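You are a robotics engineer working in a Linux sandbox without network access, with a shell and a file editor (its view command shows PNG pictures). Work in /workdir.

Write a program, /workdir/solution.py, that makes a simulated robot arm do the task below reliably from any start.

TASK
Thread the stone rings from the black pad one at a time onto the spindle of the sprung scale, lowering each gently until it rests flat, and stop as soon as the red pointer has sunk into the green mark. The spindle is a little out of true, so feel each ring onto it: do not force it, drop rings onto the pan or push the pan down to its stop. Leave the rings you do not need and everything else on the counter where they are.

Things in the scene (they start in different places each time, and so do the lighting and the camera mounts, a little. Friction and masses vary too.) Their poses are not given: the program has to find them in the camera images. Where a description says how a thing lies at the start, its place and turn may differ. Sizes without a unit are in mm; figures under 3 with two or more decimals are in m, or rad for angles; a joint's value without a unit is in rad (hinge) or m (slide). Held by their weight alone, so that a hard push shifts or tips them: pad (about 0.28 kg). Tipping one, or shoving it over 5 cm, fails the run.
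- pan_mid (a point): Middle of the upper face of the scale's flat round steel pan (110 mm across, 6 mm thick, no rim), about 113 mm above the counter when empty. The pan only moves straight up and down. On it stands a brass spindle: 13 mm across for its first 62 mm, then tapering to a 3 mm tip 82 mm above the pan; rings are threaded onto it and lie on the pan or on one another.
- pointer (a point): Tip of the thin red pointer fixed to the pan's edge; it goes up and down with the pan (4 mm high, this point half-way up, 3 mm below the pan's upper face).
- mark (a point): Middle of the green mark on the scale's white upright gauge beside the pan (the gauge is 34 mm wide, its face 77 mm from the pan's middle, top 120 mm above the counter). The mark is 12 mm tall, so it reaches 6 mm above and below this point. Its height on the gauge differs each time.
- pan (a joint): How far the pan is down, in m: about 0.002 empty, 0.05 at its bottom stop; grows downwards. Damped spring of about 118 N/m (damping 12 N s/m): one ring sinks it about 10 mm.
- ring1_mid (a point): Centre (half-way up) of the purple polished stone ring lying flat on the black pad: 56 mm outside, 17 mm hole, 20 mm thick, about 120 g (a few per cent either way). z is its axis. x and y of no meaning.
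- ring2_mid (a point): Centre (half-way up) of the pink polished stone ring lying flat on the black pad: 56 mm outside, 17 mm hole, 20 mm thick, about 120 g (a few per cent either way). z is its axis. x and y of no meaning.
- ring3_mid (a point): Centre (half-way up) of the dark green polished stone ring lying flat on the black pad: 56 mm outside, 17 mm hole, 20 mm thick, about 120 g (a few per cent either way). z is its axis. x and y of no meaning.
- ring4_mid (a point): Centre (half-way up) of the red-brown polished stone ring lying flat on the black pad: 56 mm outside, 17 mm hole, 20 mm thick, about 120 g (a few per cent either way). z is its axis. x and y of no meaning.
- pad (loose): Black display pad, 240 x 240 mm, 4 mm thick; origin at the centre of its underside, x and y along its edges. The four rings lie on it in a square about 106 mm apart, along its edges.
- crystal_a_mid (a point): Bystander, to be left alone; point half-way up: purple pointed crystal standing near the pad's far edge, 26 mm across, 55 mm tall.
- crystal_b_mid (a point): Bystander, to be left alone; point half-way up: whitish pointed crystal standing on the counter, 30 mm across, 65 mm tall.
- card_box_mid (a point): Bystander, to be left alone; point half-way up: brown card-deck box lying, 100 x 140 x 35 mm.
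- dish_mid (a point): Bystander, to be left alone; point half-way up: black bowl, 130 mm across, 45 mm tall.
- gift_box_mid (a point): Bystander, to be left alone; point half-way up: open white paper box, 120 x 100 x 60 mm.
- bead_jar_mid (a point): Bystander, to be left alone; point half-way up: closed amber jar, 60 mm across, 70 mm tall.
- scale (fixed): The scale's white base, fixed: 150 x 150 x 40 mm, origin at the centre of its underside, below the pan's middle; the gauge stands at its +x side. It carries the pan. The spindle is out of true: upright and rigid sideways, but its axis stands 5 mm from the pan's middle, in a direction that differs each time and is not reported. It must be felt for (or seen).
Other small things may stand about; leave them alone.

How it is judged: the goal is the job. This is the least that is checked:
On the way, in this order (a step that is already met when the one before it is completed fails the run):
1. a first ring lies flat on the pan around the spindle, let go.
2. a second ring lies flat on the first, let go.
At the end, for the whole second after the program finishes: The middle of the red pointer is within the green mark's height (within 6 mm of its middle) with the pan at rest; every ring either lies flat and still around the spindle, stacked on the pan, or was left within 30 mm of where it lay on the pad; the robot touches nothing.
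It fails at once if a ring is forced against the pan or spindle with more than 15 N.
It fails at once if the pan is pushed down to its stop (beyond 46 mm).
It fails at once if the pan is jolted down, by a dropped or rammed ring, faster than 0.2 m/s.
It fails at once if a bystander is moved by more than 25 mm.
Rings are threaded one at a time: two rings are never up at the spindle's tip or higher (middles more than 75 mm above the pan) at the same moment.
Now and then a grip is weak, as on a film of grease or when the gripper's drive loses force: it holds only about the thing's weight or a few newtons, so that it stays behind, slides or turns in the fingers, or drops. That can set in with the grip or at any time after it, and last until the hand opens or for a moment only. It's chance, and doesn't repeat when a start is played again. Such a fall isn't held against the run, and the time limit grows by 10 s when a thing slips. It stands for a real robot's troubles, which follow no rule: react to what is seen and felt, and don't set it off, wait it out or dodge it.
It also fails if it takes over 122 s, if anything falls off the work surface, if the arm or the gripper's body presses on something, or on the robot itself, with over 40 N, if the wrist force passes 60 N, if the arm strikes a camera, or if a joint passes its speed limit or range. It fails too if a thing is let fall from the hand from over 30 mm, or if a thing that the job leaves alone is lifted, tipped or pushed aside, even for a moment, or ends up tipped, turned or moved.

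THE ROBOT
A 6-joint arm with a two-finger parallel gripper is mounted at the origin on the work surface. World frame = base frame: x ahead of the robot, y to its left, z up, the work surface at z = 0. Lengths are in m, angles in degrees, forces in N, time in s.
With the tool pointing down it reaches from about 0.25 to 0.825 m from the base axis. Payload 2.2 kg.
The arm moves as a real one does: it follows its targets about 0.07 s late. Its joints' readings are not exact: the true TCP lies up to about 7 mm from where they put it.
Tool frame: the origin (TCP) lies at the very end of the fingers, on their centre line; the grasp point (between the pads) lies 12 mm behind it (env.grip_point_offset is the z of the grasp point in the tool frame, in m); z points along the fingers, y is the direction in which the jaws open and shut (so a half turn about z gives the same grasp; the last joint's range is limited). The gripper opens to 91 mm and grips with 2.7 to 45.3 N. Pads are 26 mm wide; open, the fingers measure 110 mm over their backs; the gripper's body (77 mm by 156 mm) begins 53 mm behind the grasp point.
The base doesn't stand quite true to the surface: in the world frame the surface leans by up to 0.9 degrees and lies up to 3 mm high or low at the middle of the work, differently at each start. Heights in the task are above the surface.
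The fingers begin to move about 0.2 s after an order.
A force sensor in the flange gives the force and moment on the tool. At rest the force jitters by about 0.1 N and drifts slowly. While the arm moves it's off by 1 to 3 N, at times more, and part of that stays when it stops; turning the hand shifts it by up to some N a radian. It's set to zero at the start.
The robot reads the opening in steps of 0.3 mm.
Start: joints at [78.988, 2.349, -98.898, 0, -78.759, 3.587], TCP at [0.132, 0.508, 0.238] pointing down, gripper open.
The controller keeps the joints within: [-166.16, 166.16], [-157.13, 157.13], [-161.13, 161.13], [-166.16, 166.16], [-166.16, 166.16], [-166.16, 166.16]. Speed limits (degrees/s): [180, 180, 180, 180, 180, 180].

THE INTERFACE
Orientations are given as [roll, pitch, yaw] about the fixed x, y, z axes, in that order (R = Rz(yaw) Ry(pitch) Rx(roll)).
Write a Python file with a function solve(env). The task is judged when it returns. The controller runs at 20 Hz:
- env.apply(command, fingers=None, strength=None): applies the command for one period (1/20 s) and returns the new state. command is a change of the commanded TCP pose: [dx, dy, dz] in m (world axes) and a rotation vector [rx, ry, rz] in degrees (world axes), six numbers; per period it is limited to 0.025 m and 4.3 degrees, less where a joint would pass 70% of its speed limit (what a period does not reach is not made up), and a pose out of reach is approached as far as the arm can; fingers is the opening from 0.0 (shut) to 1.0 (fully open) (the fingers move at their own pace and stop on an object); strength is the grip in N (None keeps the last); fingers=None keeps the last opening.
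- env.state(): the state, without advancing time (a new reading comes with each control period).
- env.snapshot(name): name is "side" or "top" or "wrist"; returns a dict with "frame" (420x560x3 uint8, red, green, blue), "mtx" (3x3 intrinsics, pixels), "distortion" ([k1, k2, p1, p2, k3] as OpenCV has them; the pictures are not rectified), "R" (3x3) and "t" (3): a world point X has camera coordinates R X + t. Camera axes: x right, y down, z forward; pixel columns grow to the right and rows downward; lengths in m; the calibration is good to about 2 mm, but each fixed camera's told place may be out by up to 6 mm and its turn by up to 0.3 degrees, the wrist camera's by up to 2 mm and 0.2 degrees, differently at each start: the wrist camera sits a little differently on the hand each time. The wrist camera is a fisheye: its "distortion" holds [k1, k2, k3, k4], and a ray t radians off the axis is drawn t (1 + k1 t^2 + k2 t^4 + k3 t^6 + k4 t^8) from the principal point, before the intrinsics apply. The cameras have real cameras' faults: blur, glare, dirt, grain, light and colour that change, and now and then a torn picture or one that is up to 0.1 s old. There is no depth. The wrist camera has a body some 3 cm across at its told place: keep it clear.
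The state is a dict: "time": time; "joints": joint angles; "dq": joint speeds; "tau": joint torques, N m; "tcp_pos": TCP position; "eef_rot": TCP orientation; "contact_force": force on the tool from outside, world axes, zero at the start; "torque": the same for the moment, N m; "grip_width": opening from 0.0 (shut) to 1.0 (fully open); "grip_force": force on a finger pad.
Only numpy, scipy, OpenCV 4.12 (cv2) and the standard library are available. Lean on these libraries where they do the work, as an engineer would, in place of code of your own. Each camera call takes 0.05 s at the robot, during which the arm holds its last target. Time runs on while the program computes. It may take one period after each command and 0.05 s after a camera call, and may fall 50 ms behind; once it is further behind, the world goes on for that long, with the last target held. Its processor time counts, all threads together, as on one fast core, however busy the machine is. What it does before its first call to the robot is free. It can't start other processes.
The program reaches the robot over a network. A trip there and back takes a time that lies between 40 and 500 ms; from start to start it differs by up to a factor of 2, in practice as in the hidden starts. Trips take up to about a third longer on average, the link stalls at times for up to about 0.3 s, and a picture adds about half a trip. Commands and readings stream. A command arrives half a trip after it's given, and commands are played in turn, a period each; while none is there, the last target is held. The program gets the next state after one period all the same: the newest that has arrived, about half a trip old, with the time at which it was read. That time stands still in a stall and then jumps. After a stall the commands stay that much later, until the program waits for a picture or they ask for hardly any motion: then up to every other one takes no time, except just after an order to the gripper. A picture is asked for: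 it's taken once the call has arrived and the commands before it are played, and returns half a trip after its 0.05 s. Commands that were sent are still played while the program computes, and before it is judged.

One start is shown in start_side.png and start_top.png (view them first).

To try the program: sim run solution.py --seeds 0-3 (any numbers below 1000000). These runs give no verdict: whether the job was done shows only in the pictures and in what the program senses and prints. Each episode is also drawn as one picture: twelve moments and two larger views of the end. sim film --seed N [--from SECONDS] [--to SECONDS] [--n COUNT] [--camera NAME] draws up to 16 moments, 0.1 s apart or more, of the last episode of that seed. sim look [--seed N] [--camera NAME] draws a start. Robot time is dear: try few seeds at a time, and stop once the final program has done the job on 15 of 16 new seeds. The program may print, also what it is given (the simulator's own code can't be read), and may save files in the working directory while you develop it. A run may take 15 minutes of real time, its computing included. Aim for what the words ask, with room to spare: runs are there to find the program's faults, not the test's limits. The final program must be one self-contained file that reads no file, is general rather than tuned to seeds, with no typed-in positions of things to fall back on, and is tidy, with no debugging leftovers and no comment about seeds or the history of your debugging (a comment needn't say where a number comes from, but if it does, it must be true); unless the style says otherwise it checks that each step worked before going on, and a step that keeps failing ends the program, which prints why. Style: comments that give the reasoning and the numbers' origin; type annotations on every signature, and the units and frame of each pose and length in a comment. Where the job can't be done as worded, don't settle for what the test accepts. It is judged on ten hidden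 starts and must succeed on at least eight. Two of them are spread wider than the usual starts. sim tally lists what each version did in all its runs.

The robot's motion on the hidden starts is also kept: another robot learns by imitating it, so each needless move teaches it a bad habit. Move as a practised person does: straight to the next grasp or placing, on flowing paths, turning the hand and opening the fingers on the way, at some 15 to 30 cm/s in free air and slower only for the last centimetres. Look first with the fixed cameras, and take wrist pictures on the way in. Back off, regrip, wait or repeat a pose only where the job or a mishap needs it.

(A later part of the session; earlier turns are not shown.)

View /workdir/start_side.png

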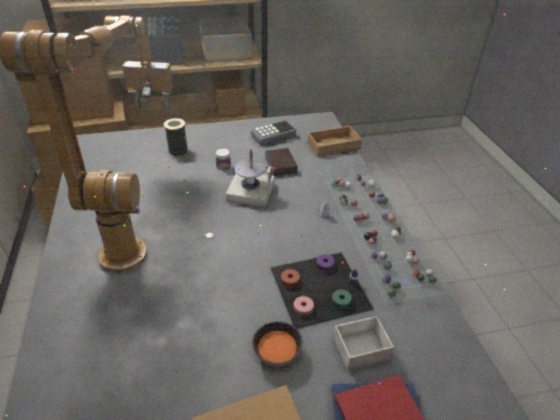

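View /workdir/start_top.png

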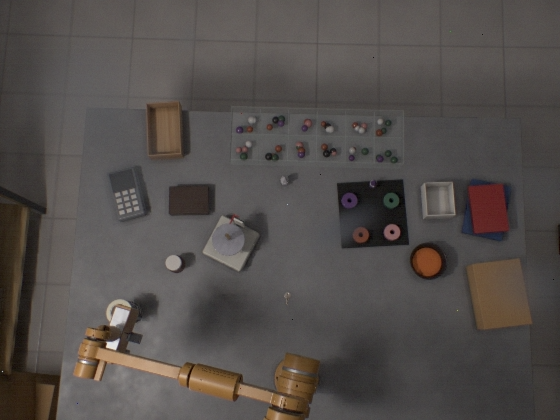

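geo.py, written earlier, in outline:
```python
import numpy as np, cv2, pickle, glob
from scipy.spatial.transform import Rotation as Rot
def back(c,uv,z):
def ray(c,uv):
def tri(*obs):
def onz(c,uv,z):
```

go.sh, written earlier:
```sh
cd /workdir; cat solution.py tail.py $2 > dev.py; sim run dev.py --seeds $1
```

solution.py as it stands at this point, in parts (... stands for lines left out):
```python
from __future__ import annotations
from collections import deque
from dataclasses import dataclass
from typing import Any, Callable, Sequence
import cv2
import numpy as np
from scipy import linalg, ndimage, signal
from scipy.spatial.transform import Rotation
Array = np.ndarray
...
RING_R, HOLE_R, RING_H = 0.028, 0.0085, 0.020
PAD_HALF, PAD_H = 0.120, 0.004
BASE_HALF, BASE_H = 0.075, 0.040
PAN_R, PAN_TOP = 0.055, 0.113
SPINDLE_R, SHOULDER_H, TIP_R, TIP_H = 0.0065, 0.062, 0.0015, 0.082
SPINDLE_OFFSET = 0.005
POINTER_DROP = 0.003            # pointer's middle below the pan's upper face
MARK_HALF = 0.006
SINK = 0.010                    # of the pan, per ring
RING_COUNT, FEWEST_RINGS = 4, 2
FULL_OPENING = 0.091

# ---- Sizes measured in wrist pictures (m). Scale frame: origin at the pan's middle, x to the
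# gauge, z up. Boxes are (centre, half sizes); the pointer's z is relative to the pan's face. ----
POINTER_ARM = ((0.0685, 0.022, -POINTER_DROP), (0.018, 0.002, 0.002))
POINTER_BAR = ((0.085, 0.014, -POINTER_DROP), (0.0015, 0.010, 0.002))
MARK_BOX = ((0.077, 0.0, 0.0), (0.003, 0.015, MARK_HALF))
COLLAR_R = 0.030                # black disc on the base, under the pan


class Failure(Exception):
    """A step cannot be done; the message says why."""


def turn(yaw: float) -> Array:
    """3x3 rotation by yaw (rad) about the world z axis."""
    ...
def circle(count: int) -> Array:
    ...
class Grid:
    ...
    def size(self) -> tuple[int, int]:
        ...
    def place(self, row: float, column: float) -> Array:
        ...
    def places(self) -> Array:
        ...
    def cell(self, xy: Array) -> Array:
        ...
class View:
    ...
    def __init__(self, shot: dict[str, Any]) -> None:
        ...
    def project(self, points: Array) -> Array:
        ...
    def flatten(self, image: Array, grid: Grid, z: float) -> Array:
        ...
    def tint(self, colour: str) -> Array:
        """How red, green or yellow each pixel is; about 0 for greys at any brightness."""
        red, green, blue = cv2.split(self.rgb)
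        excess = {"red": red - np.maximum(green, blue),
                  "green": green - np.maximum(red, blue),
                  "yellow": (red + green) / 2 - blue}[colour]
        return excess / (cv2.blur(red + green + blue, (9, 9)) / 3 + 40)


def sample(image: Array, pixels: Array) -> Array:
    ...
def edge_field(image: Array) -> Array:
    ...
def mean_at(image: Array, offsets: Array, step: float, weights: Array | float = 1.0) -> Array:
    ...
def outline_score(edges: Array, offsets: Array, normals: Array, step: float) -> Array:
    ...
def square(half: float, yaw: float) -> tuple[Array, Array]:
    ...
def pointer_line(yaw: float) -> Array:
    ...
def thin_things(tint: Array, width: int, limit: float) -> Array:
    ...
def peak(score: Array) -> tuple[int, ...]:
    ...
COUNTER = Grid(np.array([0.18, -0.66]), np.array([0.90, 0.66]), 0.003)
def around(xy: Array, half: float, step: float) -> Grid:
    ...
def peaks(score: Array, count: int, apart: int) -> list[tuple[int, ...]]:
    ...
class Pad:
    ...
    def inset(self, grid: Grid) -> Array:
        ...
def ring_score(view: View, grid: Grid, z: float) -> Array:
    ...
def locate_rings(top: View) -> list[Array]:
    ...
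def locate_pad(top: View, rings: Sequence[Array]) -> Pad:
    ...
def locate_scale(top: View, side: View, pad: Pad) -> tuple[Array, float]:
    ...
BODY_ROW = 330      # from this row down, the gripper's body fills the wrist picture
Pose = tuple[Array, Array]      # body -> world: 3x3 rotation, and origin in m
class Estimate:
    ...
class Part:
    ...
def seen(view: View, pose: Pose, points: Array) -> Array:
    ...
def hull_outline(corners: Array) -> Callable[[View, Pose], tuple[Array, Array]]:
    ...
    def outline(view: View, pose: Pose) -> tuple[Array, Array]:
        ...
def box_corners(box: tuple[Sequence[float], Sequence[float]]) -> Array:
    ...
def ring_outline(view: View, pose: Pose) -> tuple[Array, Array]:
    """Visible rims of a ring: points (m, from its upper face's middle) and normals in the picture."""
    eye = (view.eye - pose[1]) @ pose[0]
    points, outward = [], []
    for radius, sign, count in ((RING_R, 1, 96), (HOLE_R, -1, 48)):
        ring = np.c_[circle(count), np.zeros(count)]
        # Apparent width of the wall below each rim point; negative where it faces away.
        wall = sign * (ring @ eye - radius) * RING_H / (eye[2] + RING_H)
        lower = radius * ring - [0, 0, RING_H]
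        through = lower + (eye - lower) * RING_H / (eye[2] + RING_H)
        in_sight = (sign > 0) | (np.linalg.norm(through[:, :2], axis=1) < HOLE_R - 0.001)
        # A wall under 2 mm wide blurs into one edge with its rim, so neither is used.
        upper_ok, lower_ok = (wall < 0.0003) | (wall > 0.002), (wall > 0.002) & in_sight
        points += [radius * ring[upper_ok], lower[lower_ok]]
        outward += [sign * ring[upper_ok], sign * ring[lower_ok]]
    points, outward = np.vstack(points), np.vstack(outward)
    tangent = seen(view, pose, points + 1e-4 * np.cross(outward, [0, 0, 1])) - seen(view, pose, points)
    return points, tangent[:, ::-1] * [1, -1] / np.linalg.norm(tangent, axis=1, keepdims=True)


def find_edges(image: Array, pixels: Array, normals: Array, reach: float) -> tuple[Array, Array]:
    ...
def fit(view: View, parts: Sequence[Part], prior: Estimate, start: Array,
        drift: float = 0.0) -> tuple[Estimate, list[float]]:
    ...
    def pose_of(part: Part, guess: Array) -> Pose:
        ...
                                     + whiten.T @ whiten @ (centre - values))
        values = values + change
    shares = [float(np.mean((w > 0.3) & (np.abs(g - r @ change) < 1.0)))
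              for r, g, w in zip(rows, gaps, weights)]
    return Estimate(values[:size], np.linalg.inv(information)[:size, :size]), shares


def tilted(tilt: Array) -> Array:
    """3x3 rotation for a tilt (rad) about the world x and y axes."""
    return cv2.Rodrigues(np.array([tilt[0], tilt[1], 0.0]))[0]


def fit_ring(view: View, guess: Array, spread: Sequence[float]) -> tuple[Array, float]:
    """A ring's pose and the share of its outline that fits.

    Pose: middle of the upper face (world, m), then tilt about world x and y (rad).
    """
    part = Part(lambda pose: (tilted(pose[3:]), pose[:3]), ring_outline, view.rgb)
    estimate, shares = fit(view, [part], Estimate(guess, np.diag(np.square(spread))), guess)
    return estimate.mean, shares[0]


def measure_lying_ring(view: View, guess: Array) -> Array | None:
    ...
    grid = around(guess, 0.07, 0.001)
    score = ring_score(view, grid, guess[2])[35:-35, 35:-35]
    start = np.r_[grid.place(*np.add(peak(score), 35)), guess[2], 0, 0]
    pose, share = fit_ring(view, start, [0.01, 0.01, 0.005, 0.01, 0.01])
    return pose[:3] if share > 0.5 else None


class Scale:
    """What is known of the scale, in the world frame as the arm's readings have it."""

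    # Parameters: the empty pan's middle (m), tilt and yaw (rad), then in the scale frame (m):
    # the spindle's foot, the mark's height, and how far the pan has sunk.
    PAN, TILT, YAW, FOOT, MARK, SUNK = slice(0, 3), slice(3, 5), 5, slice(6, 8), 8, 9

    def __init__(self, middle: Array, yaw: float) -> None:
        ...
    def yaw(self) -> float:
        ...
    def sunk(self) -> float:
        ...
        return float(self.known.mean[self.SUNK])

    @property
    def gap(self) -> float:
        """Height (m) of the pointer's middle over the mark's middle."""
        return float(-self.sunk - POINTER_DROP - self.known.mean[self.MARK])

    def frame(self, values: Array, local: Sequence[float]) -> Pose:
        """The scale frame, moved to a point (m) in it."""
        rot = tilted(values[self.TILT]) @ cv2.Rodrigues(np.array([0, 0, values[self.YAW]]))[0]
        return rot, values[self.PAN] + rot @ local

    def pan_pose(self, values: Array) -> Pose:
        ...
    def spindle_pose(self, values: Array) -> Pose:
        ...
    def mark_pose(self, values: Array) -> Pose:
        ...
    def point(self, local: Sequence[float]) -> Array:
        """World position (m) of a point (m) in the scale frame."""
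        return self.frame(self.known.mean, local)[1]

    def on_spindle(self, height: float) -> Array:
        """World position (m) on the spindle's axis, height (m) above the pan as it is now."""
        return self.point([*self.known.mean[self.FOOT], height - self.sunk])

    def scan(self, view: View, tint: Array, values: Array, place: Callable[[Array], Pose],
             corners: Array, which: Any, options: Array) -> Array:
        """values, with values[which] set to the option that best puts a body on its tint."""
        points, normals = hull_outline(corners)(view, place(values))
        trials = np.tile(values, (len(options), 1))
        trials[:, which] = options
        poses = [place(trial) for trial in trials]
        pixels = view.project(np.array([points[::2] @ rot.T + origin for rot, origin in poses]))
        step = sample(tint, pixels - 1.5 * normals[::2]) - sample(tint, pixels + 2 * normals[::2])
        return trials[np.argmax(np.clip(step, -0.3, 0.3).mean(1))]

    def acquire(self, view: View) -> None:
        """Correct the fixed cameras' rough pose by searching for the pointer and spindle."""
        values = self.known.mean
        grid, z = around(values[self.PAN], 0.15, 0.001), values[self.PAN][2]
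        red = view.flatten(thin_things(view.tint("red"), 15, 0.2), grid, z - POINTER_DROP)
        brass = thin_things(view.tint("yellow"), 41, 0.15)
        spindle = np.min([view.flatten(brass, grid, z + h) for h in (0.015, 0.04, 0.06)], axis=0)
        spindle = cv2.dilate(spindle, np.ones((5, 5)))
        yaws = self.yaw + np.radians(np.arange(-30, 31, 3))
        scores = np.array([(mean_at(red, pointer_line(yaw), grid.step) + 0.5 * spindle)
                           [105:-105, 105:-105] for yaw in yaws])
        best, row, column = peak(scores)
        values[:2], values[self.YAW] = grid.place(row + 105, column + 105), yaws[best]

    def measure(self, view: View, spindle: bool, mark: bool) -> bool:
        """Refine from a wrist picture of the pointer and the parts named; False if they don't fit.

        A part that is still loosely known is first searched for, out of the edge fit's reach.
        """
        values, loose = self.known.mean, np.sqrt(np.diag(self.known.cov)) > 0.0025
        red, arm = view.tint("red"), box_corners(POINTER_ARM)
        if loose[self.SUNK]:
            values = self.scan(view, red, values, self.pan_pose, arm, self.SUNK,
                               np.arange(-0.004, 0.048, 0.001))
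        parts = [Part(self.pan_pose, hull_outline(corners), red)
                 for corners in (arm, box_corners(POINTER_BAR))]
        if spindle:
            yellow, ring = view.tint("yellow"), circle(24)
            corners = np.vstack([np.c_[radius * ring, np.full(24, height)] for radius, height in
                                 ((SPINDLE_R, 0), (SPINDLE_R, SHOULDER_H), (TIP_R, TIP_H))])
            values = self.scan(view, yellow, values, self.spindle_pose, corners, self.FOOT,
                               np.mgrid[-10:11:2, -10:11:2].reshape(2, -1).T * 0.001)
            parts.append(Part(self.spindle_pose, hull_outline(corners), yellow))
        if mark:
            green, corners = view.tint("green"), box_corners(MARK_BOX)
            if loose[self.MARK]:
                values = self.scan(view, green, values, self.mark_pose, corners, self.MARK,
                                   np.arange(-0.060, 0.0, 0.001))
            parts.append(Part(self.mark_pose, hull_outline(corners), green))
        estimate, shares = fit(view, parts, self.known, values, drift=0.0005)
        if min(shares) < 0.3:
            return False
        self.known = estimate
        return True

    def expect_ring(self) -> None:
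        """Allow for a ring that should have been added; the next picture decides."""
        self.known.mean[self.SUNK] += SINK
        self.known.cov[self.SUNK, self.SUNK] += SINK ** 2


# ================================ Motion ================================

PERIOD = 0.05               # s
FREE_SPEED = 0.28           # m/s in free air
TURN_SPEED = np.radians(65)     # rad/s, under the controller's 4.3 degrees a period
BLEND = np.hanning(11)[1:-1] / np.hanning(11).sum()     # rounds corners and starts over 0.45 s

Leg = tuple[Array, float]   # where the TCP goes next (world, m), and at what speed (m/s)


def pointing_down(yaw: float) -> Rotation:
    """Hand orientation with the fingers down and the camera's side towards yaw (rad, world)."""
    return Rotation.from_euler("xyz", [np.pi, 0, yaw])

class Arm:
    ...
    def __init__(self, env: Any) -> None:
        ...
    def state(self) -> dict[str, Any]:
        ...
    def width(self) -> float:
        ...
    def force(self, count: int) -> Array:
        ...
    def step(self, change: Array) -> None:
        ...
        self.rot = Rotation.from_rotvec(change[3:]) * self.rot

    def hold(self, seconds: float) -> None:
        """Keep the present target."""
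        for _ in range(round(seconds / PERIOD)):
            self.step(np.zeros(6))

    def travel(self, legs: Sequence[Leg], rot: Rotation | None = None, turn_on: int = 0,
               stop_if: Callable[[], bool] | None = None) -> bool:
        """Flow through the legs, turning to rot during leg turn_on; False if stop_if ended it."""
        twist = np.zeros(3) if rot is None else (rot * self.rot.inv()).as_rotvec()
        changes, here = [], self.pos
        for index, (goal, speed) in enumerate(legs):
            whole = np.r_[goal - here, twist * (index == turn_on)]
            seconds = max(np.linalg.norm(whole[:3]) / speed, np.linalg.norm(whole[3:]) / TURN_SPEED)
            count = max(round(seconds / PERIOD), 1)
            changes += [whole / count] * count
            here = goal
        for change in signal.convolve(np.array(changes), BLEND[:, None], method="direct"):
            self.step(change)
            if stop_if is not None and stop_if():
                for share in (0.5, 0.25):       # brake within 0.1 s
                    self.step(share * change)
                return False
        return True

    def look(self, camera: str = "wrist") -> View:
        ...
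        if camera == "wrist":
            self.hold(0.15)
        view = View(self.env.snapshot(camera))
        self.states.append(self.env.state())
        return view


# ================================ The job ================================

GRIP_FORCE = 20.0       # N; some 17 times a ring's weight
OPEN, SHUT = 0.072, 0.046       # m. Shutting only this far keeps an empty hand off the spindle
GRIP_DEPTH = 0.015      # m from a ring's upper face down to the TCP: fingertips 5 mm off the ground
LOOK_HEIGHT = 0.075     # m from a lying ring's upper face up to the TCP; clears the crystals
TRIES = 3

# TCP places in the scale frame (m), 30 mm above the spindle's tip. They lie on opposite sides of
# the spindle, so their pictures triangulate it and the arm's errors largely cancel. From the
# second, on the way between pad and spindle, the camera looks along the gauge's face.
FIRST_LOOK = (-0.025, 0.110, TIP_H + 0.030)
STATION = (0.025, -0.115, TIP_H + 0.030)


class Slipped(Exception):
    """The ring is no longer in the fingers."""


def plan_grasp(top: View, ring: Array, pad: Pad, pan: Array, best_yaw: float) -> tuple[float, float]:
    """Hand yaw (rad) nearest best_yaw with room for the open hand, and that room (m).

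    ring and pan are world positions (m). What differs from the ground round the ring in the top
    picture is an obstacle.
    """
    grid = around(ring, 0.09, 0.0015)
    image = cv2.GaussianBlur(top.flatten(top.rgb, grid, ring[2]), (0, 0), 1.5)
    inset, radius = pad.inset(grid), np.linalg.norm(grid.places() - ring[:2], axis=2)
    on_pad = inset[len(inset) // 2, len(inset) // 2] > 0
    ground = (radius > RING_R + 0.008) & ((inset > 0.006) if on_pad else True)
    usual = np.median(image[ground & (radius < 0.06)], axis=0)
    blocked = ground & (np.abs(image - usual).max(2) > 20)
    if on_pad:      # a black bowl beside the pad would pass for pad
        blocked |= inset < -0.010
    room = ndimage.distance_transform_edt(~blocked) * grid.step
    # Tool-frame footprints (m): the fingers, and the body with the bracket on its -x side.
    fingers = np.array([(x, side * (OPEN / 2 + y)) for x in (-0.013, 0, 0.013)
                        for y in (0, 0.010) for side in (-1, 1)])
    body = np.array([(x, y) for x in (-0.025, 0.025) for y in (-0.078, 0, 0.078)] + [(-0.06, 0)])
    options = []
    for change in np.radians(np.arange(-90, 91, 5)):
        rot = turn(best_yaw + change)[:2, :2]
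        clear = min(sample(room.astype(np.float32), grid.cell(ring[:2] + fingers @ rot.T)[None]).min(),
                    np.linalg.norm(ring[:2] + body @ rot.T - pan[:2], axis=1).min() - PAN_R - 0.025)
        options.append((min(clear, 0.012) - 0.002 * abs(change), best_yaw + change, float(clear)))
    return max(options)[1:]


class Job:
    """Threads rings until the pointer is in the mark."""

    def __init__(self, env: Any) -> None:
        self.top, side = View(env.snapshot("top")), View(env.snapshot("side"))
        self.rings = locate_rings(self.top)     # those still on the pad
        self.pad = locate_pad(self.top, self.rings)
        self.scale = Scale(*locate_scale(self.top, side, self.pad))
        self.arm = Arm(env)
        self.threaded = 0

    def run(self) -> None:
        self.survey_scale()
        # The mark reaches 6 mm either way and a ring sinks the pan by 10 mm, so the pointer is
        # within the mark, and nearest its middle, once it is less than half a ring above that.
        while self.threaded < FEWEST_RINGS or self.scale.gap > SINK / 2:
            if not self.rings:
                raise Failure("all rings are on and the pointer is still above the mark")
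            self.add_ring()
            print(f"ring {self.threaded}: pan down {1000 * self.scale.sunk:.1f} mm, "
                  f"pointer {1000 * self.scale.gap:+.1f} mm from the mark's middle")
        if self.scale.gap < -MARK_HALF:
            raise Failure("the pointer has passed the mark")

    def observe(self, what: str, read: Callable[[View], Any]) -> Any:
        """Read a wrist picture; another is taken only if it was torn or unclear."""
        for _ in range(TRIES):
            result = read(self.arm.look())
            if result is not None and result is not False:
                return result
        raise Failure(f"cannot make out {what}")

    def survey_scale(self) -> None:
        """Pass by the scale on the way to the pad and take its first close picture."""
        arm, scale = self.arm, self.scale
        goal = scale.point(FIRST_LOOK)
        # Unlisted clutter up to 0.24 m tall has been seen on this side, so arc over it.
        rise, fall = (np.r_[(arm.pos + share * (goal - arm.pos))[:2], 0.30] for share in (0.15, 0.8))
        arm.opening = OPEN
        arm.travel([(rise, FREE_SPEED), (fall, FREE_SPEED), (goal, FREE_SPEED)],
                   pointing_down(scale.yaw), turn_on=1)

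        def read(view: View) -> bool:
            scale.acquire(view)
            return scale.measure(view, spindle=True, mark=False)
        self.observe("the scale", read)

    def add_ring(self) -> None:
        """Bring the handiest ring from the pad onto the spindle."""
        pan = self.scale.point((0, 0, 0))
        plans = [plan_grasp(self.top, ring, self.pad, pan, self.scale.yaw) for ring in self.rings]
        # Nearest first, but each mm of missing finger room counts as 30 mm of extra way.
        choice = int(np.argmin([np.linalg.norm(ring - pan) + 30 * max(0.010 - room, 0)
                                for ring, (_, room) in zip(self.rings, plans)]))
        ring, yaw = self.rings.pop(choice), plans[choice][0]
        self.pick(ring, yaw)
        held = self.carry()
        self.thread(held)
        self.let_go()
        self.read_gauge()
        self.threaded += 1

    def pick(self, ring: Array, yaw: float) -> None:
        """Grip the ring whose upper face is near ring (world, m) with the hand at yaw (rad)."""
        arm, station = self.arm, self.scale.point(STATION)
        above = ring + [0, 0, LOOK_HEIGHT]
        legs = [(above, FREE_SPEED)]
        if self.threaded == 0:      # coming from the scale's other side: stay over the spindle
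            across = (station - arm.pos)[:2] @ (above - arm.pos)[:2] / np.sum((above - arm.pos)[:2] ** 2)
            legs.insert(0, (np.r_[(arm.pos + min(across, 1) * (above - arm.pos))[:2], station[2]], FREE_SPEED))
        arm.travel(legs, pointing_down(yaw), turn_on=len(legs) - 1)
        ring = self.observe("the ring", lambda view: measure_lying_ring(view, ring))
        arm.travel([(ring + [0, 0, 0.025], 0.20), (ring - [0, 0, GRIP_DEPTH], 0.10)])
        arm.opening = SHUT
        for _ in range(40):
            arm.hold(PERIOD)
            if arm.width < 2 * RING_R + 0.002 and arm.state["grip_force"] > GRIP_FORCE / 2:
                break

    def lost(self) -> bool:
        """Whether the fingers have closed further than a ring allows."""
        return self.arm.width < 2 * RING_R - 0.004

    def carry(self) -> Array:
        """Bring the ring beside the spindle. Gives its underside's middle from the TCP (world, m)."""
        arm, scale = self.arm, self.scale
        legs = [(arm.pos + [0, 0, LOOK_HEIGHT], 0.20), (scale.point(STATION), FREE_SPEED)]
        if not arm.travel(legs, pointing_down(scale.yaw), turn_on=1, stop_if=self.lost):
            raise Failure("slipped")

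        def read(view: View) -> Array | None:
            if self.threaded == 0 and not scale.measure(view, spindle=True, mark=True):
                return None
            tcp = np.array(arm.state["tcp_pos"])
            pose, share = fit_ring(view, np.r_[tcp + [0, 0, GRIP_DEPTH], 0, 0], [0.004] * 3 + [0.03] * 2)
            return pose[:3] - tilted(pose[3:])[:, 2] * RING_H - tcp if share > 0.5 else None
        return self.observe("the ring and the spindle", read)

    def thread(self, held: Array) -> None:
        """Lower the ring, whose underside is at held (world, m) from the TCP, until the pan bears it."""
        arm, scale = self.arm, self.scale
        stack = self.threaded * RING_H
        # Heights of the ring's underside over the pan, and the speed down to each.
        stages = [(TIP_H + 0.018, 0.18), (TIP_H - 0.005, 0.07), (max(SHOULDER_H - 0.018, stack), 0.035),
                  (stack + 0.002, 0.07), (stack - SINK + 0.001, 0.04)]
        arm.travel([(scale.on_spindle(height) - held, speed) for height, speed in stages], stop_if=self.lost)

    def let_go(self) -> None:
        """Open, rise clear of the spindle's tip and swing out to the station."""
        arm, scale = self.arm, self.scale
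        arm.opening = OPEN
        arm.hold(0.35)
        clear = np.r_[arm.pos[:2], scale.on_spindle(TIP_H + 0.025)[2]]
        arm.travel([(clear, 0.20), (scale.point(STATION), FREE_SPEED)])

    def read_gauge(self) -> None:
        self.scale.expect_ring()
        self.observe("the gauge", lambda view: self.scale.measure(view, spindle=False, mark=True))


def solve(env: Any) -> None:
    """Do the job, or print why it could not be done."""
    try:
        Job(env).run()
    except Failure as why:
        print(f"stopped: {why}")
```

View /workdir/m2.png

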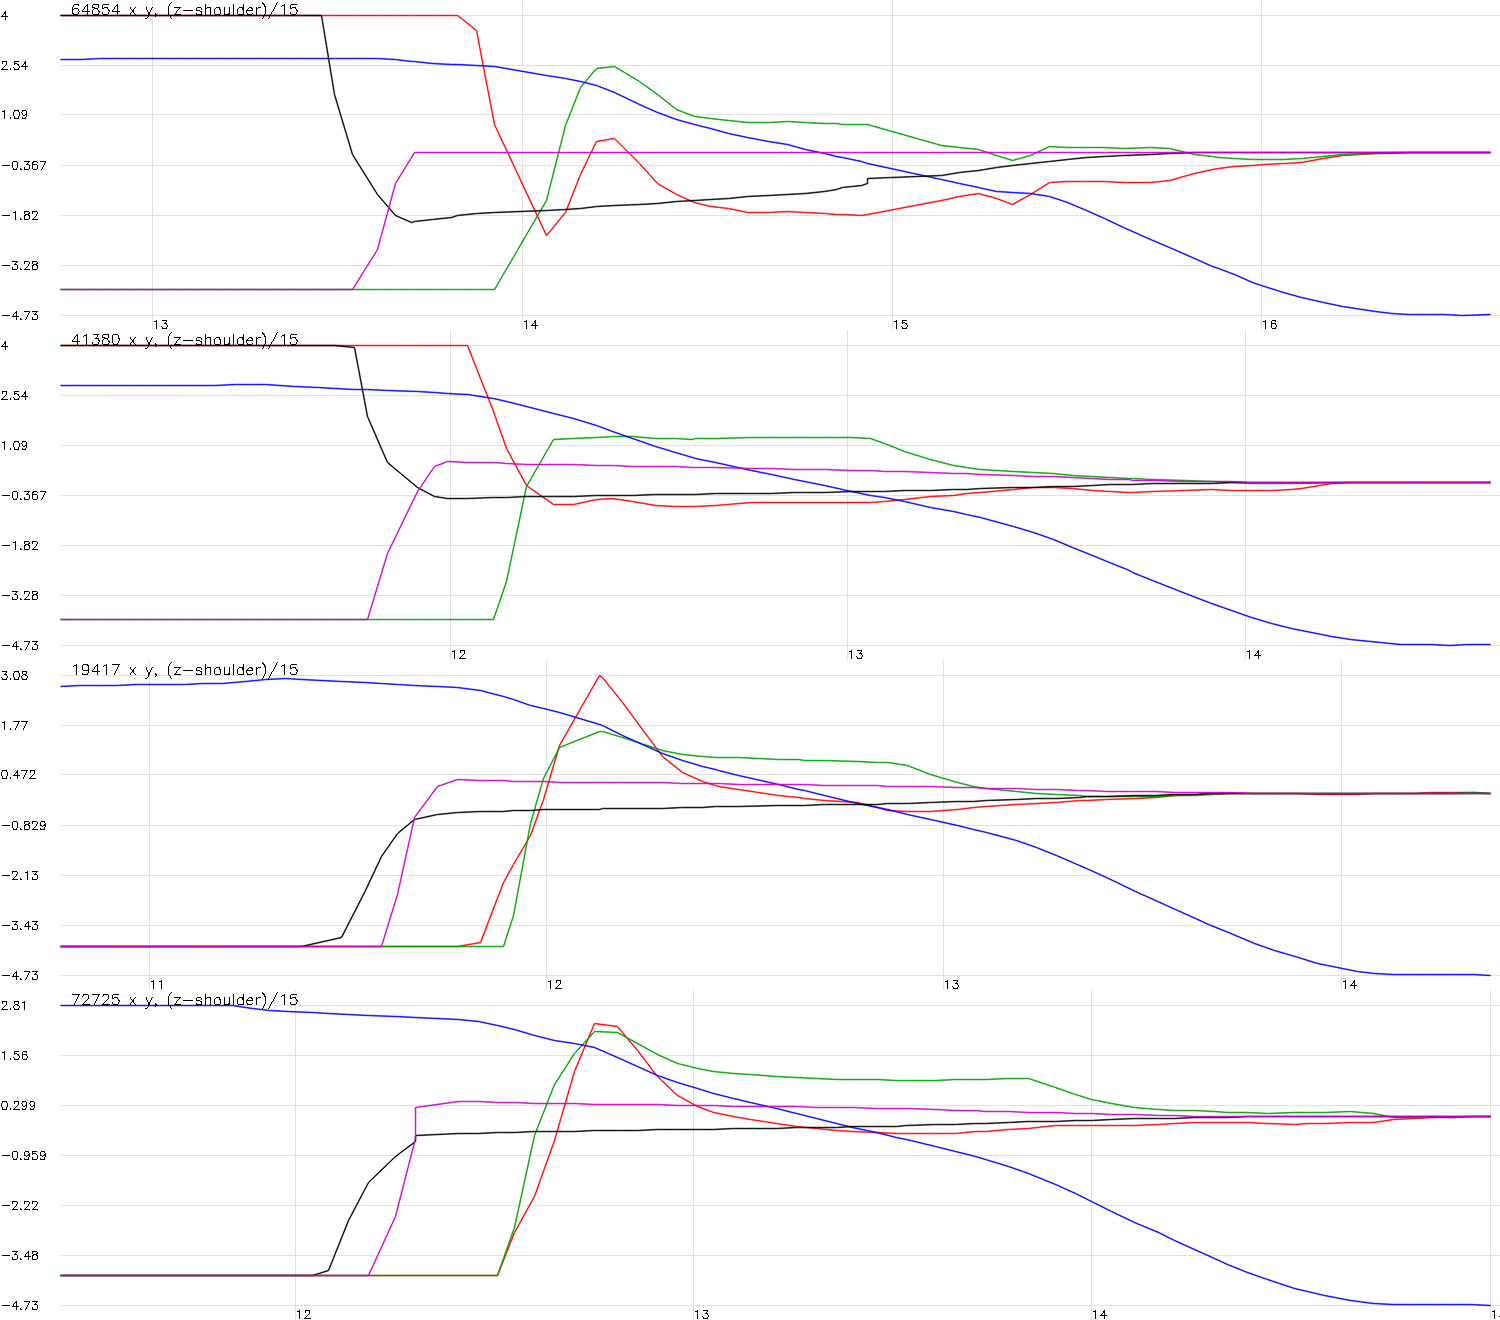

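```bash
cd /workdir; cat > rims.py <<'E'
from solution import *
from geo import *
print([ (Rot.from_euler('xyz',s['state']['eef_rot'],degrees=True).inv().apply(-s['R'].T@s['t']-s['state']['tcp_pos'])*1e3).round(2).tolist() for f in glob.glob('data/run_*') for s in pickle.load(open(f,'rb'))['shots'][2:5]])
for f in sorted(glob.glob('data/run_*')):
    r=pickle.load(open(f,'rb'))
    for x in r['fits']:
        if len(x['mean'])!=5 or x['mean'][2]<.2: continue
        v=View(r['shots'][x['shot']]);p=x['mean'].copy();p[3:]=0
        def sil(view,pose):
            P,N=ring_outline(view,pose);eye=(view.eye-pose[1])@pose[0];rad=np.linalg.norm(P[:,:2],axis=1);facing=(P[:,:2]/rad[:,None])@eye[:2]-rad
            crease=(P[:,2]>-.01)&(np.where(rad>.02,facing,-facing)>0);return P,N,crease,rad
        part=Part(lambda q:(tilted(q[3:]),q[:3]),lambda a,b:(lambda P,N,c,_:(P[~c],N[~c]))(*sil(a,b)),v.rgb)
        e,sh=fit(v,[part],Estimate(p,np.diag(np.square([.01]*3+[.02]*2))),p);q=e.mean
        pose=part.place(q);P,N,c,rad=sil(v,pose);g,w=find_edges(v.rgb,seen(v,pose,P),N,4.)
        low=P[:,2]<-.01;out=rad>.02
        m=lambda k:np.median(g[k&(w>.3)])
        print(f[9:14],x['shot'],((q-x['mean'])*1e3).round(1)[:3],(q[3:]*1e3).round(0),'%.2f'%sh[0],'out low %.2f out top %.2f out crease %.2f | hole low %.2f top %.2f crease %.2f'%(m(low&out),m(~low&out&~c),m(out&c),m(low&~out),m(~low&~out&~c),m(~out&c)))
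E
python3 rims.py
```

```text
[[66.8, -13.11, -151.51], [66.59, -13.38, -151.05], [66.34, -12.69, -151.43], [66.78, -13.02, -151.38], [67.06, -13.59, -152.79], [66.61, -12.12, -150.09], [66.89, -13.18, -152.42], [66.57, -12.98, -151.06], [67.04, -13.25, -151.8], [66.7, -13.11, -151.45], [67.22, -13.22, -152.06], [66.51, -12.71, -150.33], [66.79, -13.04, -151.47], [67.21, -13.19, -152.22], [67.07, -13.27, -152.28], [66.2, -13.85, -150.98], [65.89, -12.89, -150.93]]
12209 4 [ 0.1 -0.1  0.4] [ 5. 12.] 0.64 out low -1.50 out top -1.50 out crease -1.75 | hole low -1.75 top -1.50 crease -0.88
12209 7 [ 0.1 -0.3  0.6] [8. 8.] 0.63 out low -1.38 out top -1.38 out crease -1.12 | hole low -2.00 top -1.50 crease -1.12
12209 10 [ 0.4 -0.2  1.7] [-5. 14.] 0.45 out low -0.50 out top -0.50 out crease 0.00 | hole low -0.75 top -0.12 crease 1.00
19417 4 [ 0.1 -0.1  0.7] [10. 17.] 0.63 out low -0.88 out top -1.25 out crease -0.12 | hole low -1.50 top -1.00 crease -0.25
19417 7 [ 0.2 -0.   0.9] [2. 8.] 0.62 out low -0.75 out top -1.25 out crease 0.12 | hole low -1.50 top -1.00 crease 0.25
41380 4 [ 0.  -0.1  0.1] [-13.   9.] 0.64 out low -1.00 out top -1.50 out crease -1.75 | hole low -1.75 top -1.25 crease -1.50
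41380 7 [ 0.3 -0.1  0.5] [-13.  12.] 0.70 out low -1.25 out top -1.62 out crease -2.00 | hole low -1.75 top -1.25 crease -1.00
41380 10 [ 0.1 -0.1  0.2] [-18.  15.] 0.72 out low -1.00 out top -1.25 out crease -2.25 | hole low -1.50 top -1.25 crease -1.25
41380 13 [ 0.  -0.2  0.1] [-11.  10.] 0.70 out low -1.00 out top -1.50 out crease -0.38 | hole low -1.75 top -1.25 crease -1.00
64854 4 [0.3 0.  0.7] [-11.  13.] 0.70 out low -1.38 out top -1.25 out crease -1.75 | hole low -1.50 top -1.50 crease -0.50
64854 7 [ 0.1 -0.1  0.3] [-8. -3.] 0.75 out low -0.88 out top -1.25 out crease 0.38 | hole low -1.50 top -1.00 crease -0.75
64854 10 [0.2 0.  0.7] [-9. -3.] 0.67 out low -0.88 out top -1.25 out crease -0.75 | hole low -1.50 top -1.00 crease -0.25
72725 4 [-0.3 -0.  -0.2] [-2.  5.] 0.62 out low -1.25 out top -1.75 out crease -0.25 | hole low -1.75 top -1.50 crease -1.25
72725 7 [0.1 0.1 0.1] [-0. 10.] 0.64 out low -1.38 out top -1.50 out crease -0.25 | hole low -2.00 top -1.25 crease -1.38
72725 10 [0.1 0.  0.1] [-1. 12.] 0.65 out low -1.50 out top -1.50 out crease -1.75 | hole low -1.75 top -1.25 crease -1.25
```

```bash
cd /workdir; python3 - <<'E'
s=open('solution.py').read()
def rep(a,b):
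    global s
    assert s.count(a)==1,(a,s.count(a)); s=s.replace(a,b)
rep('''COLLAR_R = 0.030                # black disc on the base, under the pan
''','''COLLAR_R = 0.030                # black disc on the base, under the pan
RIM_R = 0.02745                 # a ring's outline: facets and a bevel make it less than RING_R
''')
rep("((RING_R, 1, 96), (HOLE_R, -1, 48))","((RIM_R, 1, 96), (HOLE_R, -1, 48))")
rep("return excess / (cv2.blur","return np.maximum(excess, -4) / (cv2.blur")
rep('''        self.known.mean[self.SUNK] += SINK
        self.known.cov[self.SUNK, self.SUNK] += SINK ** 2
''','')
a=s.index('    def measure(self');b=s.index('# ================================ Motion')
s=s[:a]+'''    def pointer_parts(self, red: Array) -> list[Part]:
        """The pointer's two bars, to be fitted in the red tint."""
        return [Part(self.pan_pose, hull_outline(box_corners(box)), red)
                for box in (POINTER_ARM, POINTER_BAR)]

    def measure_spindle(self, view: View) -> bool:
        """Refine the scale's pose from a wrist picture of the empty pan; False if it doesn't fit."""
        yellow, ring = view.tint("yellow"), circle(24)
        corners = np.vstack([np.c_[radius * ring, np.full(24, height)] for radius, height in
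                             ((SPINDLE_R, 0), (SPINDLE_R, SHOULDER_H), (TIP_R, TIP_H))])
        spindle = Part(self.spindle_pose, hull_outline(corners), yellow)
        parts = [spindle] + self.pointer_parts(view.tint("red"))
        # One picture leaves the height open, which may put the parts beyond the edge fit's reach.
        down = np.linalg.eigh(self.known.cov[:3, :3])[1][:, -1]
        start = scan(view, parts, self.known.mean, self.PAN,
                     self.known.mean[self.PAN] + np.outer(np.arange(-0.014, 0.015, 0.002), down))
        start = scan(view, [spindle], start, self.FOOT, np.mgrid[-8:9:2, -8:9:2].reshape(2, -1).T / 1000)
        estimate, shares = fit(view, parts, self.known, start, drift=0.0005)
        if shares[0] < 0.6 or shares[1] < 0.4:
            return False
        self.known = estimate
        return True

    def read_gauge(self, view: View) -> tuple[float, float] | None:
        """How far the pan has sunk and the pointer's height over the mark's middle (m), or None."""
        pointer = self.pointer_parts(view.tint("red"))
        mark = Part(self.mark_pose, hull_outline(box_corners(MARK_BOX)), view.tint("green"))
        start = scan(view, pointer, self.known.mean, self.SUNK, np.arange(-0.005, 0.049, 0.001))
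        start = scan(view, [mark], start, self.MARK, np.arange(-0.062, -0.002, 0.001))
        prior = Estimate(start, self.known.cov.copy())
        prior.cov[self.SUNK, self.SUNK] = 0.02 ** 2
        estimate, shares = fit(view, pointer + [mark], prior, start, drift=0.001)
        sunk, height = estimate.mean[self.SUNK], estimate.mean[self.MARK]
        return (sunk, -sunk - POINTER_DROP - height) if min(shares[1:]) > 0.4 else None


'''+s[b:]
a=s.index('    def scan(self');b=s.index('    def acquire')
s=s[:a]+s[b:]
a=s.index('    @property\n    def sunk');b=s.index('    def frame(self')
s=s[:a]+s[b:]
rep("height - self.sunk])","height])")
rep("above the pan as it is now","above the empty pan")
rep('''def tilted(''','''def scan(view: View, parts: Sequence[Part], values: Array, which: Any, options: Array) -> Array:
    """values, with values[which] set to the option that best lays the parts on their edges."""
    trials = np.tile(values, (len(options), 1))
    trials[:, which] = options
    score = np.zeros(len(options))
    for part in parts:
        points, normals = (item[::2] for item in part.outline(view, part.place(values)))
        pixels = view.project(np.array([points @ rot.T + origin
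                                        for rot, origin in map(part.place, trials)]))
        step = sample(part.image, pixels - 1.5 * normals) - sample(part.image, pixels + 1.5 * normals)
        step = np.linalg.norm(step, axis=2) if step.ndim == 3 else step
        score += (np.sign(step) * np.sqrt(np.abs(step))).mean(1)    # many weak edges beat a few strong
    return trials[np.argmax(score)]


def tilted(''')
a=s.index('def fit_ring');b=s.index('class Scale')
s=s[:a]+'''def ring_part(view: View) -> Part:
    """A ring, placed by the middle of its upper face (world, m) and tilt about x and y (rad)."""
    return Part(lambda pose: (tilted(pose[3:]), pose[:3]), ring_outline, view.rgb)


def measure_lying_ring(view: View, guess: Array) -> Array | None:
    """Middle of the upper face (world, m) of the ring lying within 35 mm of guess, or None."""
    grid = around(guess, 0.07, 0.001)
    score = ring_score(view, grid, guess[2])[35:-35, 35:-35]
    start = np.r_[grid.place(*np.add(peak(score), 35)), guess[2], 0, 0]
    prior = Estimate(start, np.diag(np.square([0.01, 0.01, 0.005, 0.01, 0.01])))
    estimate, shares = fit(view, [ring_part(view)], prior, start)
    return estimate.mean[:3] if shares[0] > 0.5 else None


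def measure_held_ring(view: View, guess: Array, yaw: float) -> Array | None:
    """Pose (as in ring_part) of the ring in a hand at yaw (rad), or None.

    guess (world, m) is where its upper face would be after a sound grip. After a weak one it may
    have slid down, or turned about the line between the pads, so those poses are tried too.
    """
    part, (ahead, jaws, up) = ring_part(view), turn(yaw).T
    sound = np.r_[guess, 0, 0]
    slips = [np.r_[guess + shift * ahead - slide * up + RING_H / 2 * (tilted(angle * jaws) @ up - up),
                   angle * jaws[:2]]
             for shift in np.arange(-0.006, 0.0061, 0.0015) for slide in np.arange(-0.004, 0.013, 0.002)
             for angle in np.radians(np.arange(-36, 37, 12))]
    results = []
    for start, tilt, bonus in ((sound, 0.004, 0.08), (scan(view, [part], sound, slice(5), np.array(slips)), 0.1, 0)):
        prior = Estimate(start, np.diag(np.square([0.004] * 3 + [tilt] * 2)))
        estimate, shares = fit(view, [part], prior, start)
        results.append((shares[0] + bonus, estimate.mean))
    share, pose = max(results, key=lambda result: result[0])
    return pose if share > 0.42 else None


'''+s[b:]

rep("np.hanning(11)[1:-1] / np.hanning(11).sum()     # rounds corners and starts over 0.45 s","np.hanning(13)[1:-1] / np.hanning(13).sum()     # rounds corners and starts over 0.55 s")
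a=s.index('    def travel(self');b=s.index('# ================================ The job')
s=s[:a]+'''    def plan(self, legs: Sequence[Leg], rot: Rotation | None = None, turn_on: int = 0) -> Array:
        """Changes, one a period, that flow through the legs and turn to rot during leg turn_on."""
        twist = np.zeros(3) if rot is None else (rot * self.rot.inv()).as_rotvec()
        changes, here = [], self.pos
        for index, (goal, speed) in enumerate(legs):
            whole = np.r_[goal - here, twist * (index == turn_on)]
            seconds = max(np.linalg.norm(whole[:3]) / speed, np.linalg.norm(whole[3:]) / TURN_SPEED)
            count = max(int(np.ceil(seconds / PERIOD - 0.2)), 1)
            changes += [whole / count] * count
            here = goal
        return signal.convolve(np.array(changes), BLEND[:, None], method="direct")

    def travel(self, legs: Sequence[Leg], rot: Rotation | None = None, turn_on: int = 0,
               stop_if: Callable[[], bool] | None = None) -> bool:
        """Play a plan; False if stop_if ended it early."""
        for change in self.plan(legs, rot, turn_on):
            self.step(change)
            if stop_if is not None and stop_if():
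                for share in (0.7, 0.4, 0.15):
                    self.step(share * change)
                return False
        return True

    def look(self, camera: str = "wrist") -> View:
        """A picture at rest: the arm trails by 0.07 s and a picture may be 0.1 s old."""
        self.hold(0.15)
        view = View(self.env.snapshot(camera))
        self.states.append(self.env.state())
        return view

    def tcp_in(self, view: View) -> Array:
        """Where the TCP was (world, m) for a wrist picture; unlike the state, this is never stale."""
        return view.eye - Rotation.from_euler("xyz", self.state["eef_rot"], degrees=True).apply(CAMERA)


'''+s[b:]
rep('''Leg = tuple''','''CAMERA = np.array([0.0669, -0.0132, -0.1516])   # m, tool frame: the wrist camera's told place

Leg = tuple''')
s=s[:s.index('GRIP_FORCE = 20.0')]+'''GRIP_FORCE = 20.0       # N; some 17 times a ring's weight
OPEN, SHUT = 0.072, 0.046       # m. Shutting only this far keeps an empty hand off the spindle
GRIP_DEPTH = 0.013      # m from a ring's upper face down to the TCP: fingertips 7 mm off the ground
LOOK_HEIGHT = 0.075     # m from a lying ring's upper face up to the TCP; clears the crystals
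TRIES = 3

# Feeling the spindle. While the arm creeps, the averaged force wanders by up to about 1.2 N
# sideways; landing a ring takes its 1.2 N of weight and 0.5 N of damping off the hand.
YIELD_FORCE = 1.0       # N sideways, above which the hand gives way
YIELD_RATE = 0.003      # m/s per N above that, up to 1.5 N
PAUSE_FORCE = 2.3       # N, above which it stops going down

# TCP places in the scale frame (m). The first two are on opposite sides of the spindle, 30 mm
# above its tip, so their pictures triangulate it and the arm's errors largely cancel. From the
# third, on the way back to the pad, the camera sees the gauge's outer face, which has the mark.
FIRST_LOOK = (-0.025, 0.110, TIP_H + 0.030)
STATION = (0.025, -0.125, TIP_H + 0.030)
GAUGE_LOOK = (0.105, -0.105, 0.035)


def plan_grasp(top: View, ring: Array, pad: Pad, scale: Scale) -> tuple[float, float]:
    """Hand yaw (rad) nearest the scale's with room for the open hand, and that room (m).

    ring is the middle of the upper face (world, m) as the top picture has it. Whatever differs
    there from the ground round the ring is an obstacle.
    """
    grid = around(ring, 0.09, 0.0015)
    image = cv2.GaussianBlur(top.flatten(top.rgb, grid, ring[2]), (0, 0), 1.5)
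    inset, radius = pad.inset(grid), np.linalg.norm(grid.places() - ring[:2], axis=2)
    on_pad = inset[len(inset) // 2, len(inset) // 2] > 0
    ground = (radius > RING_R + 0.008) & ((inset > 0.006) if on_pad else True)
    usual = np.median(image[ground & (radius < 0.06)], axis=0)
    blocked = ground & (np.abs(image - usual).max(2) > 20)
    if on_pad:      # a black bowl beside the pad would pass for pad
        blocked |= inset < -0.010
    room = (ndimage.distance_transform_edt(~blocked) * grid.step).astype(np.float32)
    # Tool-frame footprints (m): the fingers, and the body with the bracket on its -x side.
    fingers = np.array([(x, side * (OPEN / 2 + y)) for x in (-0.013, 0, 0.013)
                        for y in (0, 0.010) for side in (-1, 1)])
    body = np.array([(x, y) for x in (-0.025, 0.025) for y in (-0.078, 0, 0.078)] + [(-0.06, 0)])
    pan, gauge = scale.point((0, 0, 0))[:2], scale.point(MARK_BOX[0])[:2]
    options = []
    for change in np.radians(np.arange(-90, 91, 5)):
        rot = turn(scale.yaw + change)[:2, :2]
        hull, camera = ring[:2] + body @ rot.T, ring[:2] + rot @ (CAMERA[:2] * [1, -1])
        clear = min(sample(room, grid.cell(ring[:2] + fingers @ rot.T)[None]).min(),
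                    np.linalg.norm(hull - pan, axis=1).min() - PAN_R - 0.005,
                    np.linalg.norm(hull - gauge, axis=1).min() - 0.030,
                    np.linalg.norm(camera - pan) - RING_R - 0.025)
        options.append((min(clear, 0.012) - 0.002 * abs(change), scale.yaw + change, float(clear)))
    return max(options)[1:]


class Job:
    """Threads rings until the pointer is in the mark."""

    def __init__(self, env: Any) -> None:
        self.top, side = View(env.snapshot("top")), View(env.snapshot("side"))
        self.rings = locate_rings(self.top)     # those not yet touched
        self.pad = locate_pad(self.top, self.rings)
        self.scale = Scale(*locate_scale(self.top, side, self.pad))
        self.arm = Arm(env)
        self.threaded = 0
        self.sunk = 0.0         # m, of the pan under the threaded rings
        self.gap = np.inf       # m, pointer above the mark's middle

    def run(self) -> None:
        """The whole job; raises Failure if a step keeps failing."""
        self.survey_scale()
        # The mark reaches 6 mm either way and a ring sinks the pan by 10 mm, so the pointer is
        # within the mark, and nearest its middle, once it is less than half a ring above that.
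        while self.threaded < FEWEST_RINGS or self.gap > SINK / 2:
            if not self.rings:
                raise Failure("all rings are on and the pointer is still above the mark")
            self.add_ring()
            print(f"ring {self.threaded}: pan down {1000 * self.sunk:.1f} mm, "
                  f"pointer {1000 * self.gap:+.1f} mm from the mark's middle")
        if self.gap < -MARK_HALF:
            raise Failure("the pointer has passed the mark")

    def observe(self, read: Callable[[View], Any]) -> Any:
        """Read a wrist picture; another is taken only if it was torn or unclear. None if all are."""
        for _ in range(TRIES):
            result = read(self.arm.look())
            if result is not None:
                return result
        return None

    def survey_scale(self) -> None:
        """Pass by the scale on the way to the pad and take its first close picture."""
        arm, scale = self.arm, self.scale
        goal = scale.point(FIRST_LOOK)
        # Unlisted clutter up to 0.24 m tall has been seen on this side, so arc over it.
        rise, fall = (np.r_[(arm.pos + share * (goal - arm.pos))[:2], 0.30] for share in (0.15, 0.8))
        arm.opening = OPEN
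        arm.travel([(rise, FREE_SPEED), (fall, FREE_SPEED), (goal, 0.2)],
                   pointing_down(scale.yaw), turn_on=1)

        def read(view: View) -> bool | None:
            scale.acquire(view)
            return scale.measure_spindle(view) or None
        if self.observe(read) is None:
            raise Failure("cannot make out the spindle")

    def add_ring(self) -> None:
        """Bring the handiest ring from the pad onto the spindle, fetching it again if it slips."""
        pan = self.scale.point((0, 0, 0))
        plans = [plan_grasp(self.top, ring, self.pad, self.scale) for ring in self.rings]
        # Nearest first, but each mm of missing finger room counts as 30 mm of extra way.
        choice = int(np.argmin([np.linalg.norm(ring - pan) + 30 * max(0.010 - room, 0)
                                for ring, (_, room) in zip(self.rings, plans)]))
        ring, yaw = self.rings.pop(choice), plans[choice][0]
        for _ in range(TRIES + 1):
            ring = self.pick(ring, yaw)
            held = self.carry()
            if held is not None:
                self.thread(held)
                self.let_go()
                if self.ring_is_on():
                    self.threaded += 1
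                    return
            raise Failure("slipped")
        raise Failure("the ring keeps slipping")

    def pick(self, ring: Array, yaw: float) -> Array:
        """Grip, with the hand at yaw (rad), the ring whose upper face is near ring (world, m)."""
        arm, station = self.arm, self.scale.point(STATION)
        above = ring + [0, 0, LOOK_HEIGHT]
        legs = [(above, FREE_SPEED)]
        if self.threaded == 0:      # coming from the scale's other side: stay over the spindle
            way = (above - arm.pos)[:2]
            across = min((station - arm.pos)[:2] @ way / (way @ way), 1)
            legs.insert(0, (np.r_[arm.pos[:2] + across * way, station[2]], FREE_SPEED))
        arm.travel(legs, pointing_down(yaw), turn_on=len(legs) - 1)
        found = self.observe(lambda view: measure_lying_ring(view, ring))
        if found is None:
            raise Failure("cannot make out the ring")
        # Its apparent size and the scale's height each tell its height to 2 or 3 mm: take both.
        eye = arm.pos + arm.rot.apply(CAMERA)
        level = self.scale.point((0, 0, 0))[2] - PAN_TOP + ring[2]
        found = found + (eye - found) / (eye - found)[2] * 0.3 * (level - found[2])
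        arm.travel([(found + [0, 0, 0.025], 0.20), (found - [0, 0, GRIP_DEPTH], 0.10)])
        arm.opening = SHUT
        for _ in range(40):
            arm.hold(PERIOD)
            if arm.width < 2 * RING_R + 0.002 and (arm.state["grip_force"] > 1 or self.lost()):
                break
        arm.pos = np.array(arm.state["tcp_pos"], float)     # settled, so it shows the true target
        return found

    def lost(self) -> bool:
        """Whether the fingers have closed further than a ring allows."""
        return self.arm.width < 2 * RING_R - 0.004

    def carry(self) -> Array | None:
        """Bring the ring beside the spindle. Gives its middle from the TCP (world, m); None if lost."""
        arm, scale = self.arm, self.scale
        legs = [(arm.pos + [0, 0, 0.005], 0.06), (arm.pos + [0, 0, LOOK_HEIGHT], 0.22),
                (scale.point(STATION), FREE_SPEED)]
        if not arm.travel(legs, pointing_down(scale.yaw), turn_on=2, stop_if=self.lost):
            return None

        def read(view: View) -> Array | None:
            tcp = arm.tcp_in(view)
            pose = measure_held_ring(view, tcp + [0, 0, GRIP_DEPTH], scale.yaw)
            if pose is None or (self.threaded == 0 and not scale.measure_spindle(view)):
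                return None
            return pose[:3] - tilted(pose[3:])[:, 2] * RING_H / 2 - tcp
        held = self.observe(read)
        if held is None and not self.lost():
            raise Failure("cannot make out the ring in the hand and the spindle")
        return held

    def thread(self, held: Array) -> None:
        """Feel the ring, whose middle is at held (world, m) from the TCP, down until the pan bears it."""
        arm, scale = self.arm, self.scale

        def at(height: float) -> Array:
            """TCP (world, m) that has the ring's underside on the axis, height (m) over the pan."""
            return scale.on_spindle(height + RING_H / 2 - self.sunk) - held

        stack = self.threaded * RING_H
        # A ring caught on the taper takes the pan with it, and it is about 0.8 s until the hand
        # has felt that and stopped: go no faster than the pan has room for before its stop.
        feel_speed = min(0.035, (PAN_TRAVEL - self.sunk) / 1.0)
        # The base joint overshoots a sideways stop by about 1 mm and sticks, so stop short.
        short = (arm.pos - at(TIP_H)) * [1, 1, 0]
        short *= 0.001 / np.linalg.norm(short)
        legs = [(at(TIP_H + 0.020) + 2 * short, 0.17), (at(TIP_H - 0.005) + short, 0.07),
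                (at(SHOULDER_H - 0.003) + short / 2, feel_speed)]
        if stack < SHOULDER_H - 0.025:
            legs += [(at(SHOULDER_H - 0.018), feel_speed), (at(stack + 0.002), 0.07)]
        legs.append((at(stack - SINK + 0.001), min(0.04, 1.5 * feel_speed)))

        changes, free, paused = deque(arm.plan(legs)), [], 0
        while changes and not self.lost():
            give = np.zeros(6)
            if arm.state["tcp_pos"][2] > at(TIP_H + 0.003)[2] or not free:
                free.append(arm.force(1))       # nothing can touch yet: this is the sensor's zero
            else:
                felt = arm.force(4) - np.mean(free, axis=0)
                side = float(np.linalg.norm(felt[:2]))
                give[:2] = felt[:2] / side * YIELD_RATE * np.clip(side - YIELD_FORCE, 0, 1.5) * PERIOD
                if np.linalg.norm(felt) > PAUSE_FORCE:
                    paused += 1
                    if paused * PERIOD > 3:
                        raise Failure("the ring jams")
                    arm.step(give)
                    continue
            arm.step(changes.popleft() + give)

    def let_go(self) -> None:
        """Open, rise clear of the spindle's tip and swing out to where the gauge shows."""
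        arm, scale = self.arm, self.scale
        arm.opening = OPEN
        arm.hold(0.3)       # the fingers start 0.2 s after the order
        clear = np.r_[arm.pos[:2], scale.on_spindle(TIP_H + 0.022 - self.sunk)[2]]
        arm.travel([(clear, 0.20), (scale.point(GAUGE_LOOK), 0.24)])

    def ring_is_on(self) -> bool:
        """Read the gauge: has the pan taken one more ring's weight?"""
        reading = self.observe(self.scale.read_gauge)
        if reading is None:
            raise Failure("cannot make out the gauge")
        sunk, self.gap = reading
        if sunk < self.sunk + SINK / 2:
            return False
        self.sunk = (sunk + self.sunk + SINK) / 2       # seen and expected are about equally good
        return True


def solve(env: Any) -> None:
    """Do the job, or print why it could not be done."""
    try:
        Job(env).run()
    except Failure as why:
        print(f"stopped: {why}")
'''
rep("SINK = 0.010 ","PAN_TRAVEL = 0.044              # from empty to where it counts as at its stop\nSINK = 0.010 ")
open('solution.py','w').write(s)
E
cat > truth.py <<'E'

_rio=Job.ring_is_on
def _rio2(self):
    ok=_rio(self);arm,sc=self.arm,self.scale
    back=arm.pos.copy()
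    if self.threaded==0:
        arm.travel([(sc.point((0.12,0,.045)),.2)],Rotation.from_euler('z',sc.yaw)*Rotation.from_euler('xyz',[180,15,0],degrees=True));arm.hold(.3)
        print('outer gauge',np.round(np.array(sc.read_gauge(arm.look()) or 0)*1e3,1));_rec['shots'][-1]['tag']='gauge'
    tip=sc.on_spindle(TIP_H-self.sunk)
    p=tip-pointing_down(sc.yaw).apply(CAMERA)*[1,1,0]
    arm.travel([(np.r_[arm.pos[:2],tip[2]+.03],.2),(p+[0,0,.02],.2)],pointing_down(sc.yaw));arm.hold(.3)
    arm.look();_rec['shots'][-1].update(tag='over',tip=tip,top=sc.on_spindle((self.threaded+1)*RING_H-self.sunk))
    arm.travel([(sc.point(STATION),.2)])
    return ok
Job.ring_is_on=_rio2
E
sh go.sh 1-4 truth.py
```

```text
seed 1: ran (57.93 s, 0.94 s of it while the program computed)
  peaks (forces smoothed over 0.04 s; joint_speed as a share of its limit): {'wrist_N': 2.03, 'joint_speed': 0.25}
  printed:
    outer gauge [ 8.2 21.3]
    ring 1: pan down 9.1 mm, pointer +22.8 mm from the mark's middle
    ring 2: pan down 19.2 mm, pointer +13.0 mm from the mark's middle
    ring 3: pan down 29.2 mm, pointer +3.2 mm from the mark's middle
    rec 41380
seed 2: ran (56.67 s, 0.94 s of it while the program computed)
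  peaks (forces smoothed over 0.04 s; joint_speed as a share of its limit): {'wrist_N': 2.74, 'joint_speed': 0.38}
  printed:
    outer gauge [ 7.7 22.9]
    ring 1: pan down 10.1 mm, pointer +23.9 mm from the mark's middle
    ring 2: pan down 19.5 mm, pointer +14.5 mm from the mark's middle
    ring 3: pan down 29.1 mm, pointer +4.4 mm from the mark's middle
    rec 19417
seed 3: ran (64.03 s, 0.88 s of it while the program computed)
  peaks (forces smoothed over 0.04 s; joint_speed as a share of its limit): {'wrist_N': 2.1, 'joint_speed': 0.27}
  printed:
    outer gauge [ 7.9 18.3]
    ring 1: pan down 8.6 mm, pointer +19.5 mm from the mark's middle
    ring 2: pan down 18.2 mm, pointer +9.2 mm from the mark's middle
    ring 3: pan down 28.2 mm, pointer -0.7 mm from the mark's middle
    rec 64854
seed 4: ran (56.92 s, 0.92 s of it while the program computed)
  peaks (forces smoothed over 0.04 s; joint_speed as a share of its limit): {'wrist_N': 2.21, 'joint_speed': 0.25}
  printed:
    outer gauge [ 7.3 12.6]
    ring 1: pan down 8.5 mm, pointer +14.7 mm from the mark's middle
    ring 2: pan down 17.8 mm, pointer +5.0 mm from the mark's middle
    ring 3: pan down 27.8 mm, pointer -5.6 mm from the mark's middle
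    rec 72725
seed 1 drawn, picture: /workdir/pics/film_28_1.png
seed 2 drawn, picture: /workdir/pics/film_28_2.png
seed 3 drawn, picture: /workdir/pics/film_28_3.png
seed 4 drawn, picture: /workdir/pics/film_28_4.png
4 run
```

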